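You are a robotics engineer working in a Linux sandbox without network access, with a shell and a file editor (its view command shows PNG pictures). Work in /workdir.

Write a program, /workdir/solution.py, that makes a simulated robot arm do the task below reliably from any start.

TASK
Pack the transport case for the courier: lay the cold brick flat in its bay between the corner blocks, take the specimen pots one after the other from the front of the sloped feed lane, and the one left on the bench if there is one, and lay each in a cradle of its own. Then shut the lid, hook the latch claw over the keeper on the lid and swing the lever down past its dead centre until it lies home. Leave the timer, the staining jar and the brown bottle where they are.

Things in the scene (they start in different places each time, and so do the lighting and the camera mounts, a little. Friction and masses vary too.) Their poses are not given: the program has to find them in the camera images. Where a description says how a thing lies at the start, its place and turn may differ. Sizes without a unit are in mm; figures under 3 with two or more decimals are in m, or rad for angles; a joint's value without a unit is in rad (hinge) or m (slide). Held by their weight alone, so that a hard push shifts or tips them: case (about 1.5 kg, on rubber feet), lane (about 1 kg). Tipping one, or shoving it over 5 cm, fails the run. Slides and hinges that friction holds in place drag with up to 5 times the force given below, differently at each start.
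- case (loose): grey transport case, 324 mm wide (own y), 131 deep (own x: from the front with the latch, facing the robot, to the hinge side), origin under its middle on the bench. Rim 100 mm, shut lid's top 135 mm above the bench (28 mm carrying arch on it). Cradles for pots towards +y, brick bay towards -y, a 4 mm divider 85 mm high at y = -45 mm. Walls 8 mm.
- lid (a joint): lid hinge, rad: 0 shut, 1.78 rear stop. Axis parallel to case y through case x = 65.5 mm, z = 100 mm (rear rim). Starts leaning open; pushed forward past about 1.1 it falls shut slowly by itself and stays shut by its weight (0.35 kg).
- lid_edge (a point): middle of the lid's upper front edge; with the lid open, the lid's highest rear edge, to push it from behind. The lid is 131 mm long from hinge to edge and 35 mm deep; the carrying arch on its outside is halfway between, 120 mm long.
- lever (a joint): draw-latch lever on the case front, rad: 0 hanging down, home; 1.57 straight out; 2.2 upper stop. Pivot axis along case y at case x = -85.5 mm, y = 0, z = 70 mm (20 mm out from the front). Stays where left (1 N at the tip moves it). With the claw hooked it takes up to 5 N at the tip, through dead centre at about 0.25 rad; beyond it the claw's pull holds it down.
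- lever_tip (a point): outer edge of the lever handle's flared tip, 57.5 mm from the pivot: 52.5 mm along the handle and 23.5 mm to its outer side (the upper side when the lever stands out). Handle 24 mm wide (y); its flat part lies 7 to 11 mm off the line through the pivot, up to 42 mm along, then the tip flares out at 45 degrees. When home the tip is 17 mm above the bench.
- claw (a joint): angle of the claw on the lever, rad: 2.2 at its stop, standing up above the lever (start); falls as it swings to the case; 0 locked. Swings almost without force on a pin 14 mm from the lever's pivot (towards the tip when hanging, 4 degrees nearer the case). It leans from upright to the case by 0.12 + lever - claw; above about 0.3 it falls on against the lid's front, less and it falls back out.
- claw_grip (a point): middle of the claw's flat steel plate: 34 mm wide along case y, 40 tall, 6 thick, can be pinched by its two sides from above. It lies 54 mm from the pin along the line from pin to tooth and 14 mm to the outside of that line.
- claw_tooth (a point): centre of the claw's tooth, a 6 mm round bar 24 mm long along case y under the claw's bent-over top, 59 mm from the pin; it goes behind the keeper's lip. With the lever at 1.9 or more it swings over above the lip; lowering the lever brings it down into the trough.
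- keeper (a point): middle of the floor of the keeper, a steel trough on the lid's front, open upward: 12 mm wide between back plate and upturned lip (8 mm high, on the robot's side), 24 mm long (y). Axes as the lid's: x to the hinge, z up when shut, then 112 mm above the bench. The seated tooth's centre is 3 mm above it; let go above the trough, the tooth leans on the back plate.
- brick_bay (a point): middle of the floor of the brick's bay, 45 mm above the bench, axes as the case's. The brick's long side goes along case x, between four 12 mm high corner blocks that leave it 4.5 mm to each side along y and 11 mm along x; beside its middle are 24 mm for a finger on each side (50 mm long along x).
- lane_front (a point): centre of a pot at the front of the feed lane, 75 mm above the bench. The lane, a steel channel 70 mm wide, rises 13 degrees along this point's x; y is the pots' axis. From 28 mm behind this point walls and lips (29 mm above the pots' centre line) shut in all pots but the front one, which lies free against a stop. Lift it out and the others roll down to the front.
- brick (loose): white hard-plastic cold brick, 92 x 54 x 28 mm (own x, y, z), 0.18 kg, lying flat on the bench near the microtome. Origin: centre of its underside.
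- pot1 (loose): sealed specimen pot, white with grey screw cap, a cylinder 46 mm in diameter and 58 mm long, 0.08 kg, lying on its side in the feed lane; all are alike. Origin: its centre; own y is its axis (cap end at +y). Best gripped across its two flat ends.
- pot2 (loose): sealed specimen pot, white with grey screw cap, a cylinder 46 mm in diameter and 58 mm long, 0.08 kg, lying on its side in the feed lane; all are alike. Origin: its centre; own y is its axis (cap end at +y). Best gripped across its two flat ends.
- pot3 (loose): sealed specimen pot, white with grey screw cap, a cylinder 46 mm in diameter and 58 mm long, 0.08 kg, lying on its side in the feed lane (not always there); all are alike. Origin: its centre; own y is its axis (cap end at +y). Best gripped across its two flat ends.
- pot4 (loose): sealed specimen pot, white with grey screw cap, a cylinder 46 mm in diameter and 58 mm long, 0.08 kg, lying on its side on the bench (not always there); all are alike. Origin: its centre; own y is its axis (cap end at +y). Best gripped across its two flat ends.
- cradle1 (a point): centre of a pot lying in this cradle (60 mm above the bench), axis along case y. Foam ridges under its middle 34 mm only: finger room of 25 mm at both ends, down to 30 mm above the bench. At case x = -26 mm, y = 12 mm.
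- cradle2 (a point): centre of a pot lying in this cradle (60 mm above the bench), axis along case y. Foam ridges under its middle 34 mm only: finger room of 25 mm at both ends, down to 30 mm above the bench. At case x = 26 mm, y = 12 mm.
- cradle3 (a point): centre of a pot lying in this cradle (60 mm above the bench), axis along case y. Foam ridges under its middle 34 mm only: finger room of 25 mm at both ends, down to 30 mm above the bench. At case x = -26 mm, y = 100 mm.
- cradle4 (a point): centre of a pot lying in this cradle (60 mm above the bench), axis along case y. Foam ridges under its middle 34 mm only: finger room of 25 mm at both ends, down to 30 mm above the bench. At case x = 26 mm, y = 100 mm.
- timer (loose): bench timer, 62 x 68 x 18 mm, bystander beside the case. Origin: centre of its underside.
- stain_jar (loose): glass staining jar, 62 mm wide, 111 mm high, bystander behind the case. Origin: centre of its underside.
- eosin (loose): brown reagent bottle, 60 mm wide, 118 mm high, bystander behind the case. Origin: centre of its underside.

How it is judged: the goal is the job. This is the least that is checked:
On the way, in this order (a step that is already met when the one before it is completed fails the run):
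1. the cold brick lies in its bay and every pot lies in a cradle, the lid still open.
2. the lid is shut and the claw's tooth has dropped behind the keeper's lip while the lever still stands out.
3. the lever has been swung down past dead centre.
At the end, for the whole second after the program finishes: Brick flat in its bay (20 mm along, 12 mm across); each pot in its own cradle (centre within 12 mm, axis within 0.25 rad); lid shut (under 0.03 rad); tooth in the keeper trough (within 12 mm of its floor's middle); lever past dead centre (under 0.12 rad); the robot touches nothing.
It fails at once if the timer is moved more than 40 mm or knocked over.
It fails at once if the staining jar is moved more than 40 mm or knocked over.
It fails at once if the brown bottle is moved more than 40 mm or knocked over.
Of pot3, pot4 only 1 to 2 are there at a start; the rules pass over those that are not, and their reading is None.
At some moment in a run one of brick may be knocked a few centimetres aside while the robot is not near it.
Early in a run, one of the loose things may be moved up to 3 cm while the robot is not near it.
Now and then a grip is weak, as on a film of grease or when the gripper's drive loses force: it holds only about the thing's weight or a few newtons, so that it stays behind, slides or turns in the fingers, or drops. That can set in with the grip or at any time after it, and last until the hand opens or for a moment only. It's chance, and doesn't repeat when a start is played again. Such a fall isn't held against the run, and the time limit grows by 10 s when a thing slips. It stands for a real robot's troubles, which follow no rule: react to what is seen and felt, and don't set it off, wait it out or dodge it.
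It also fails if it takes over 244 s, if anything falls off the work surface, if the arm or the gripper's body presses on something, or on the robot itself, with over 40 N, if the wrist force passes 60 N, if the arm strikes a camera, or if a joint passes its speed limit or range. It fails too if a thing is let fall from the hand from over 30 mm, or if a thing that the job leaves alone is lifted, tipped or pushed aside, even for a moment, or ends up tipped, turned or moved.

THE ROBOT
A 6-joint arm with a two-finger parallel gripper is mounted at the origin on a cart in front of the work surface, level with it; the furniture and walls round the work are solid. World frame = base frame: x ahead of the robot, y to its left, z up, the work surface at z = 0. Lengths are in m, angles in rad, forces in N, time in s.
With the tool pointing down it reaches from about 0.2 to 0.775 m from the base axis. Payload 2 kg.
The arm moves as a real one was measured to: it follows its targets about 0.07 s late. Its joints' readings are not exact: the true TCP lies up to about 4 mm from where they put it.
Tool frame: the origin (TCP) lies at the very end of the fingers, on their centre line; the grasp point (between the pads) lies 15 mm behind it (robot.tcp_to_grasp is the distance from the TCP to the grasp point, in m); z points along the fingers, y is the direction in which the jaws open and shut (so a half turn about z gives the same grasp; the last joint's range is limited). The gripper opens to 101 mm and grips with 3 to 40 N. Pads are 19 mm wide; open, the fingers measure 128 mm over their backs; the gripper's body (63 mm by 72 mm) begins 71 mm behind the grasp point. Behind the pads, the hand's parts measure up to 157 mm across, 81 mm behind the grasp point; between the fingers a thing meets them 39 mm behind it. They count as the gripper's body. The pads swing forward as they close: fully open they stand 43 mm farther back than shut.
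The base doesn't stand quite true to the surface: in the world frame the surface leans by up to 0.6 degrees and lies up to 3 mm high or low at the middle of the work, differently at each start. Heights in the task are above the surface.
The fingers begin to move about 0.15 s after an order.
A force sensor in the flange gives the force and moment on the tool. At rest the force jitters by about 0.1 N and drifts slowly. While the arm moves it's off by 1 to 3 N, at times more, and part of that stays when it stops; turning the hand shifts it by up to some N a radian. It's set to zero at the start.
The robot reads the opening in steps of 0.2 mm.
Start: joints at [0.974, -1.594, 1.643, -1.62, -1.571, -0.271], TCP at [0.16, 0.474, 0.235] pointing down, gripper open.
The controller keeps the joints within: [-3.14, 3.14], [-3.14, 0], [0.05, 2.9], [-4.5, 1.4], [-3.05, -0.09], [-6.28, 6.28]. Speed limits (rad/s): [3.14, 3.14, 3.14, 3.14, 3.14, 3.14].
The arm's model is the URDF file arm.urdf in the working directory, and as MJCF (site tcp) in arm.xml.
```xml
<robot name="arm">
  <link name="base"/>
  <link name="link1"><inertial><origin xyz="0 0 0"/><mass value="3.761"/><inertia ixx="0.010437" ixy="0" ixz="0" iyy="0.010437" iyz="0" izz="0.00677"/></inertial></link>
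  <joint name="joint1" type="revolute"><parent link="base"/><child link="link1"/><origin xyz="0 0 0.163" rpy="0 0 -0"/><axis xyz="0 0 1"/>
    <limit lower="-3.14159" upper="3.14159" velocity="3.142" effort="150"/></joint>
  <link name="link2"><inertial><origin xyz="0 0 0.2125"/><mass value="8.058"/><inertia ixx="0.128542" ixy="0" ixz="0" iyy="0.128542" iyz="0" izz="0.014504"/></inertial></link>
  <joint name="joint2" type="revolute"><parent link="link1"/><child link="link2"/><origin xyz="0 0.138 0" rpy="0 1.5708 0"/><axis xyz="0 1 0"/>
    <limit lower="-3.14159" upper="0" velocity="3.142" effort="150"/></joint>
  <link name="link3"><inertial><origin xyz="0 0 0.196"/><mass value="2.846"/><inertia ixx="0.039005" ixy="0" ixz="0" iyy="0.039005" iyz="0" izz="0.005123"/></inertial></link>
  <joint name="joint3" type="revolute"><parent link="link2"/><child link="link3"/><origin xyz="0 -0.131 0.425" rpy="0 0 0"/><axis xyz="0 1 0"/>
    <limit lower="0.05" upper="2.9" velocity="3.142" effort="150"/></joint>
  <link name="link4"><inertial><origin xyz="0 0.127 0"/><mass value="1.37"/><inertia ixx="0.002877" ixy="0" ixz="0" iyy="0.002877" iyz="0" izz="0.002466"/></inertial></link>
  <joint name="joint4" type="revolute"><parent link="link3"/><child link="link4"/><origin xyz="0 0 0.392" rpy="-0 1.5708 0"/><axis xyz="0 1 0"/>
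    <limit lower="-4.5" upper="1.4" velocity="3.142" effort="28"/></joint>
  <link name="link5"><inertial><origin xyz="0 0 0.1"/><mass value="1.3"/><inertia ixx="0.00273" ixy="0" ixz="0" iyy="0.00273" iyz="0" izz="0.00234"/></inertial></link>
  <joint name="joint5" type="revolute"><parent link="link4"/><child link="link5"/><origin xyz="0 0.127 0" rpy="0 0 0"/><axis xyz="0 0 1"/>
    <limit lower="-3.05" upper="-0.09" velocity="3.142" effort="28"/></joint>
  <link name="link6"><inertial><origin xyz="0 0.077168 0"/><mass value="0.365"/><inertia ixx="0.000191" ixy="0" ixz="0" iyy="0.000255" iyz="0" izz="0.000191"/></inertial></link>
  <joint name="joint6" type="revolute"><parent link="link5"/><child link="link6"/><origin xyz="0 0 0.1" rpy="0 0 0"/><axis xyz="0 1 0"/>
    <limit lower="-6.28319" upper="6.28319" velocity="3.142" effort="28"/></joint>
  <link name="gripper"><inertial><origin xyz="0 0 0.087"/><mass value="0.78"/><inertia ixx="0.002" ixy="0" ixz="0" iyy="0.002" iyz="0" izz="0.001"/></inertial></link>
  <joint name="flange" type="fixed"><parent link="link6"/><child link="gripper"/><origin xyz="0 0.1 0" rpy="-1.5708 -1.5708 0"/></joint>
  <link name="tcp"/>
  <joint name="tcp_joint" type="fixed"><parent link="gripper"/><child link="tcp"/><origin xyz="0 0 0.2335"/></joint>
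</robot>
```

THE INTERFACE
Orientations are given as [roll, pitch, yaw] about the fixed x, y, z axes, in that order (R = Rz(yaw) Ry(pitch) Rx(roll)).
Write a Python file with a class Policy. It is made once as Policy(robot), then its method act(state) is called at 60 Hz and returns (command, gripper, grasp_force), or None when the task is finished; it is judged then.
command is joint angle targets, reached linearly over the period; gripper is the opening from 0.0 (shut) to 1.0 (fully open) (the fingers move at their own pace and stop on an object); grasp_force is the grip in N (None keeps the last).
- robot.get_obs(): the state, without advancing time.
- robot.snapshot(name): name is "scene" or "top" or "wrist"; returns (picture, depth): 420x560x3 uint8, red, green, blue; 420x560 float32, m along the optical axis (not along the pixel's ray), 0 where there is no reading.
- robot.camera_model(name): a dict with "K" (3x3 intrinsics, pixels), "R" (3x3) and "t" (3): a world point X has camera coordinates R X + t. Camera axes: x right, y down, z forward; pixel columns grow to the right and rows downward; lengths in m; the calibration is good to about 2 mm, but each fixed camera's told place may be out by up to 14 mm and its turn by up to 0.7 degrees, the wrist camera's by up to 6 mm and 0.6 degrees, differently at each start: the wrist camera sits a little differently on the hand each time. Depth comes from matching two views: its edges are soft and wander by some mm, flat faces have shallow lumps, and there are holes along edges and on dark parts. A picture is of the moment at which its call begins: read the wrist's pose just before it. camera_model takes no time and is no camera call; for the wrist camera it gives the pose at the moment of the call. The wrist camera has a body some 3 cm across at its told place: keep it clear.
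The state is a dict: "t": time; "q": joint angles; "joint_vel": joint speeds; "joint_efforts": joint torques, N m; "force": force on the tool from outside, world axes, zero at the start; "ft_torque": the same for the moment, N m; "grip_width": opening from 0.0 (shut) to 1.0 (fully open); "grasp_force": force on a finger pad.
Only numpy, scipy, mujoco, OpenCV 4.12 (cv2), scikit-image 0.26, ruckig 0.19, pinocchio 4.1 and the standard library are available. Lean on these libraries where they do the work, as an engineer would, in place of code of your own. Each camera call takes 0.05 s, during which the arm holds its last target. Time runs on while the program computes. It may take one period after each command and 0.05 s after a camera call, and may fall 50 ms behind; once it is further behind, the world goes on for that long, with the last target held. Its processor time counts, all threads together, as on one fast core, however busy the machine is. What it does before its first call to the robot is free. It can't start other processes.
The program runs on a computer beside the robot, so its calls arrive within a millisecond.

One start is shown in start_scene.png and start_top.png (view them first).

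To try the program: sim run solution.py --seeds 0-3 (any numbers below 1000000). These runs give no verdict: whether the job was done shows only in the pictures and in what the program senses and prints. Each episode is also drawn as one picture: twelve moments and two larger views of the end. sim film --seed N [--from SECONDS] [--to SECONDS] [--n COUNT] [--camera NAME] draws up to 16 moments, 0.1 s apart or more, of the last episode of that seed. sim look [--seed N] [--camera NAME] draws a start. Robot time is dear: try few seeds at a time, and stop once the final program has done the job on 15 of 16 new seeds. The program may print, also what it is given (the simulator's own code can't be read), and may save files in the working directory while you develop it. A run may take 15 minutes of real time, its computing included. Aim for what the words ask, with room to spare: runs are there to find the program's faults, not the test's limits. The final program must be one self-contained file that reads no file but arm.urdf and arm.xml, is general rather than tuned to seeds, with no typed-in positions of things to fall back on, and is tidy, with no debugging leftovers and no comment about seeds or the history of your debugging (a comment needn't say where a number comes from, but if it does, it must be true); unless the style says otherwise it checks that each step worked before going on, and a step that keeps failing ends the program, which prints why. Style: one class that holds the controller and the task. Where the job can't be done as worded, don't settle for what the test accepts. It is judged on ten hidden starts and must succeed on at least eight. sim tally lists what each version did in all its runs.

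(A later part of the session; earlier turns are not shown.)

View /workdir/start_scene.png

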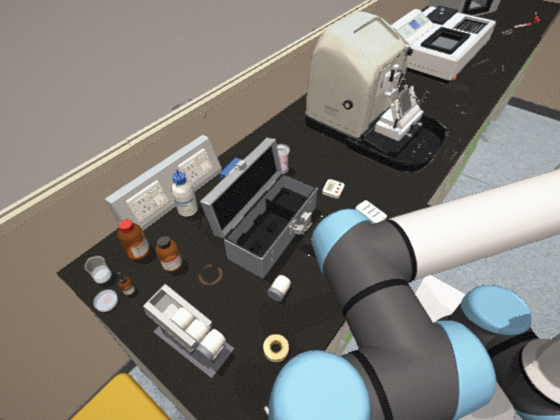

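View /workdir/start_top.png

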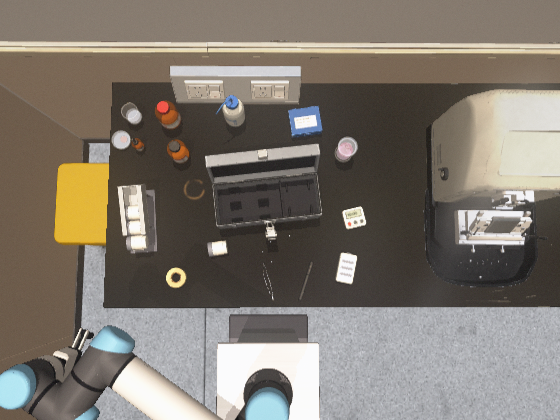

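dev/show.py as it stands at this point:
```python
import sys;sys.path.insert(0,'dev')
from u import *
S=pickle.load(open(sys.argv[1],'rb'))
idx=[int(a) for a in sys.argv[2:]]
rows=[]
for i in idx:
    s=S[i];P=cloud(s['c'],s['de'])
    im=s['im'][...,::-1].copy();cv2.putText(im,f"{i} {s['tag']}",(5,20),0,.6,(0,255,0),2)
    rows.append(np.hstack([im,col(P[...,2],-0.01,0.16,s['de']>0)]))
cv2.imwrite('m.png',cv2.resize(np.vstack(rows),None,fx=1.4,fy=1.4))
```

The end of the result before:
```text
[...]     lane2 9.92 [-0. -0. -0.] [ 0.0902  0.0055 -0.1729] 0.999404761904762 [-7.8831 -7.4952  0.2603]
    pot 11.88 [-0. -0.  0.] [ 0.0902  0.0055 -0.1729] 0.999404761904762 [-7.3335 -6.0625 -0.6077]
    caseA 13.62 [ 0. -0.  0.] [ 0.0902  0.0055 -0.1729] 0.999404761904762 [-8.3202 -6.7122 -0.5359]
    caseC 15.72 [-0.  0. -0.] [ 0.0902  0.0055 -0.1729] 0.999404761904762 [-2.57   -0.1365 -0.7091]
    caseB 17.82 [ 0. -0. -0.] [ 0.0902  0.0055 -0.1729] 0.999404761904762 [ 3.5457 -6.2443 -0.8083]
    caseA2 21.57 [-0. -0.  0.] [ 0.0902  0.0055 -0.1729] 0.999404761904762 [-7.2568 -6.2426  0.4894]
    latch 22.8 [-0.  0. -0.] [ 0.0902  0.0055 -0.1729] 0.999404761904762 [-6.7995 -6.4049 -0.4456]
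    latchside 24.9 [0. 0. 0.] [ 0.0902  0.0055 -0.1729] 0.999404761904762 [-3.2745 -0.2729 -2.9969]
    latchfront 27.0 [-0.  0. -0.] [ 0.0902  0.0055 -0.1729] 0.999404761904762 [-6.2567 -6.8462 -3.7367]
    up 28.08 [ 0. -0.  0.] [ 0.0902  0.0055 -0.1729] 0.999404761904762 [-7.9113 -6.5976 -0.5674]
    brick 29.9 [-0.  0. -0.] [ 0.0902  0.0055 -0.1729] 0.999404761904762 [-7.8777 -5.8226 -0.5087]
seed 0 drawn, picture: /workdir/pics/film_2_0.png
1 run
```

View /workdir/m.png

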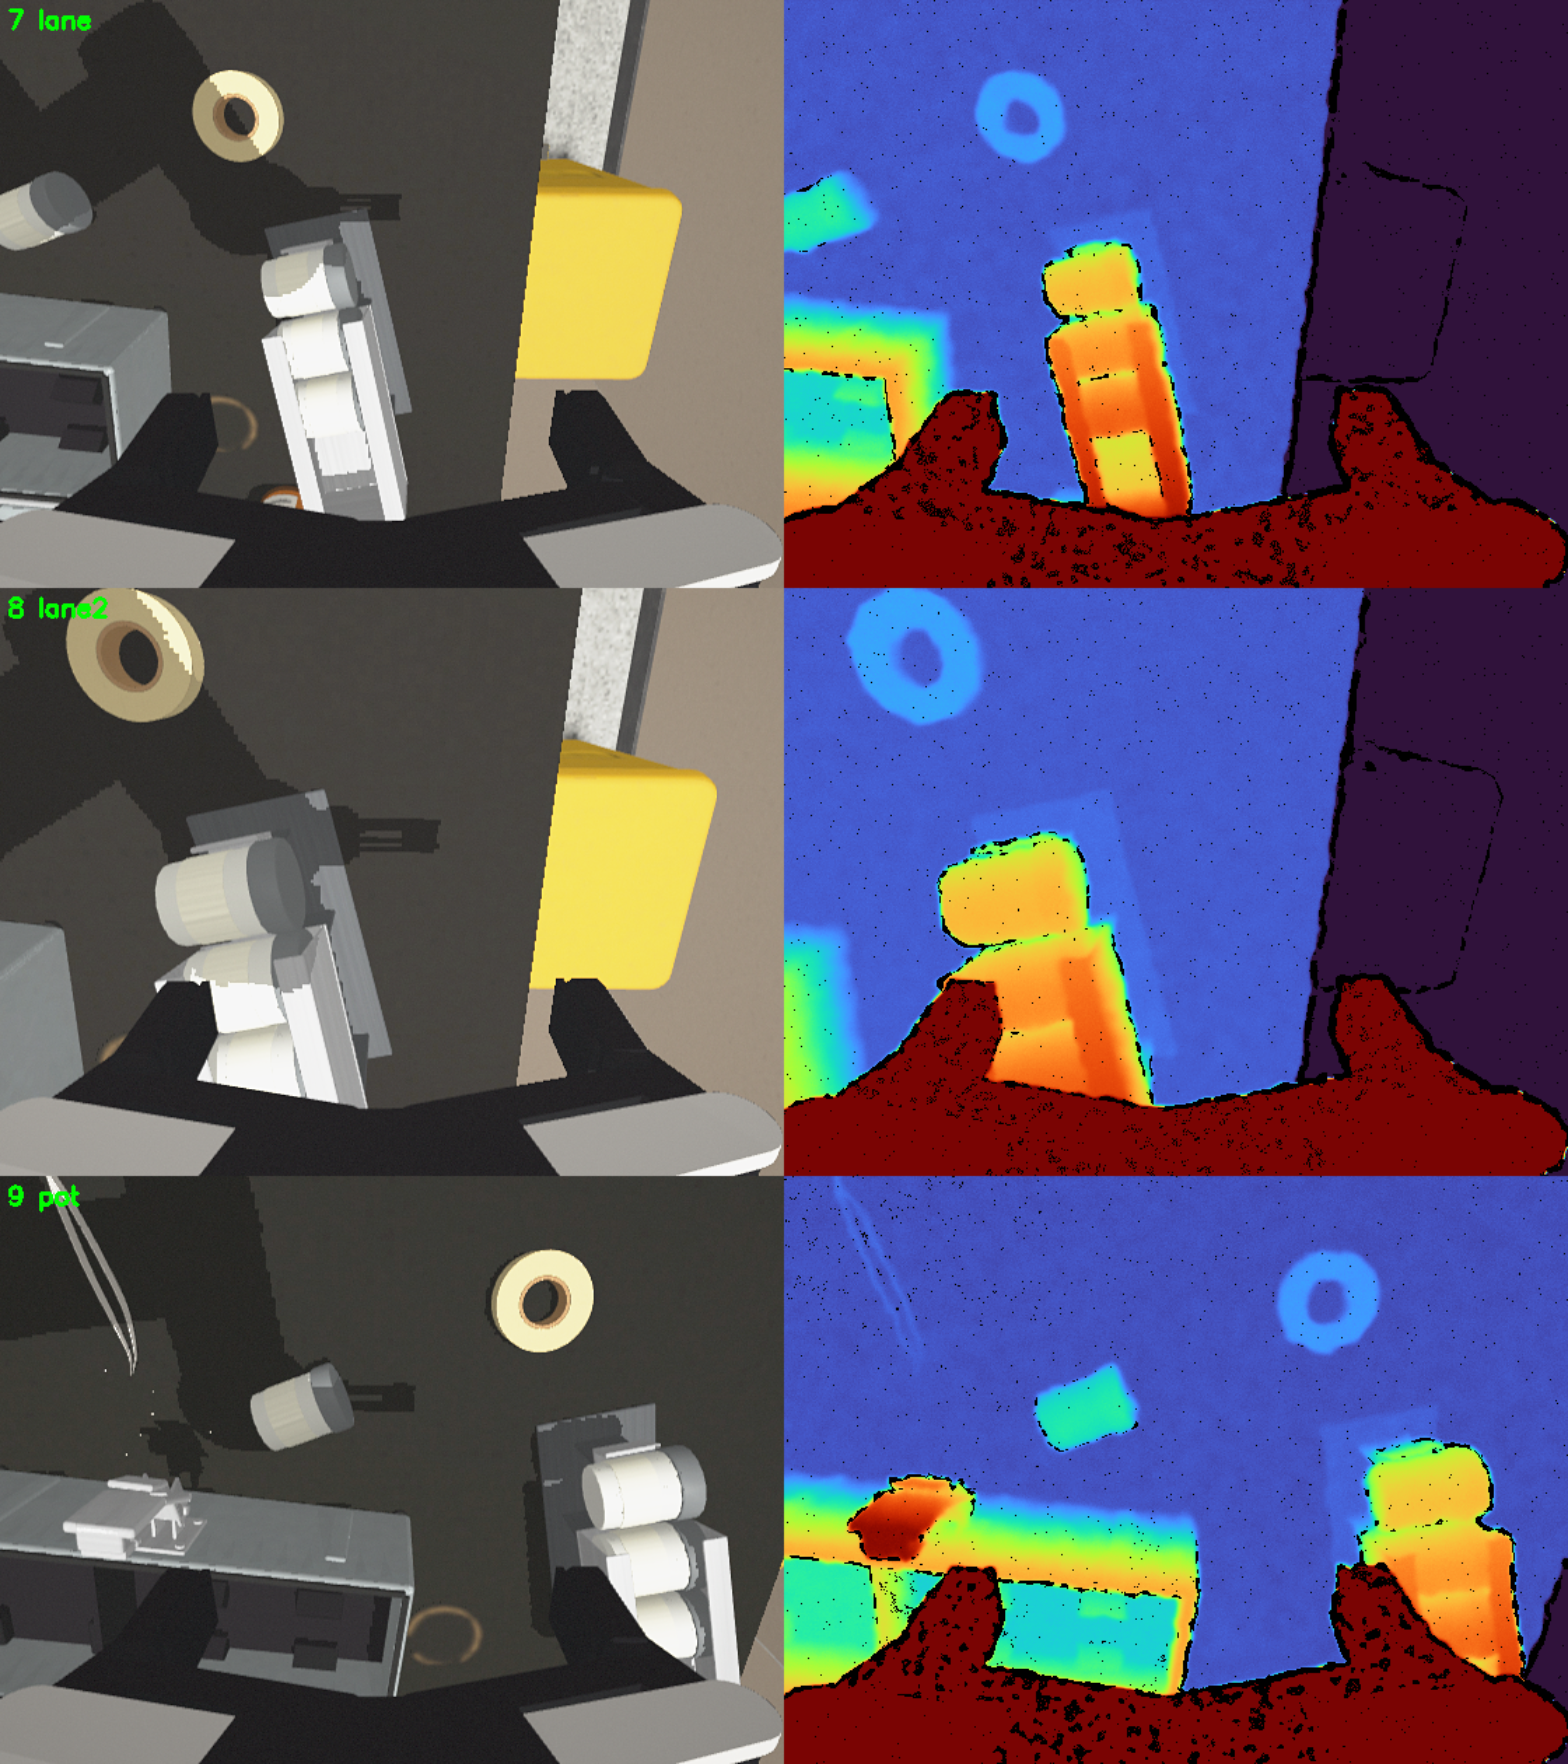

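```bash
cd /workdir; python3 dev/show.py data/p1.pkl 10 11 12; cp m.png m1.png;  python3 dev/show.py data/p1.pkl 13 14 15; cp m.png m2.png; python3 dev/show.py data/p1.pkl 16 17 18
```

View /workdir/m1.png

View /workdir/m2.png

View /workdir/m.png

View /workdir/pics/film_2_0.png

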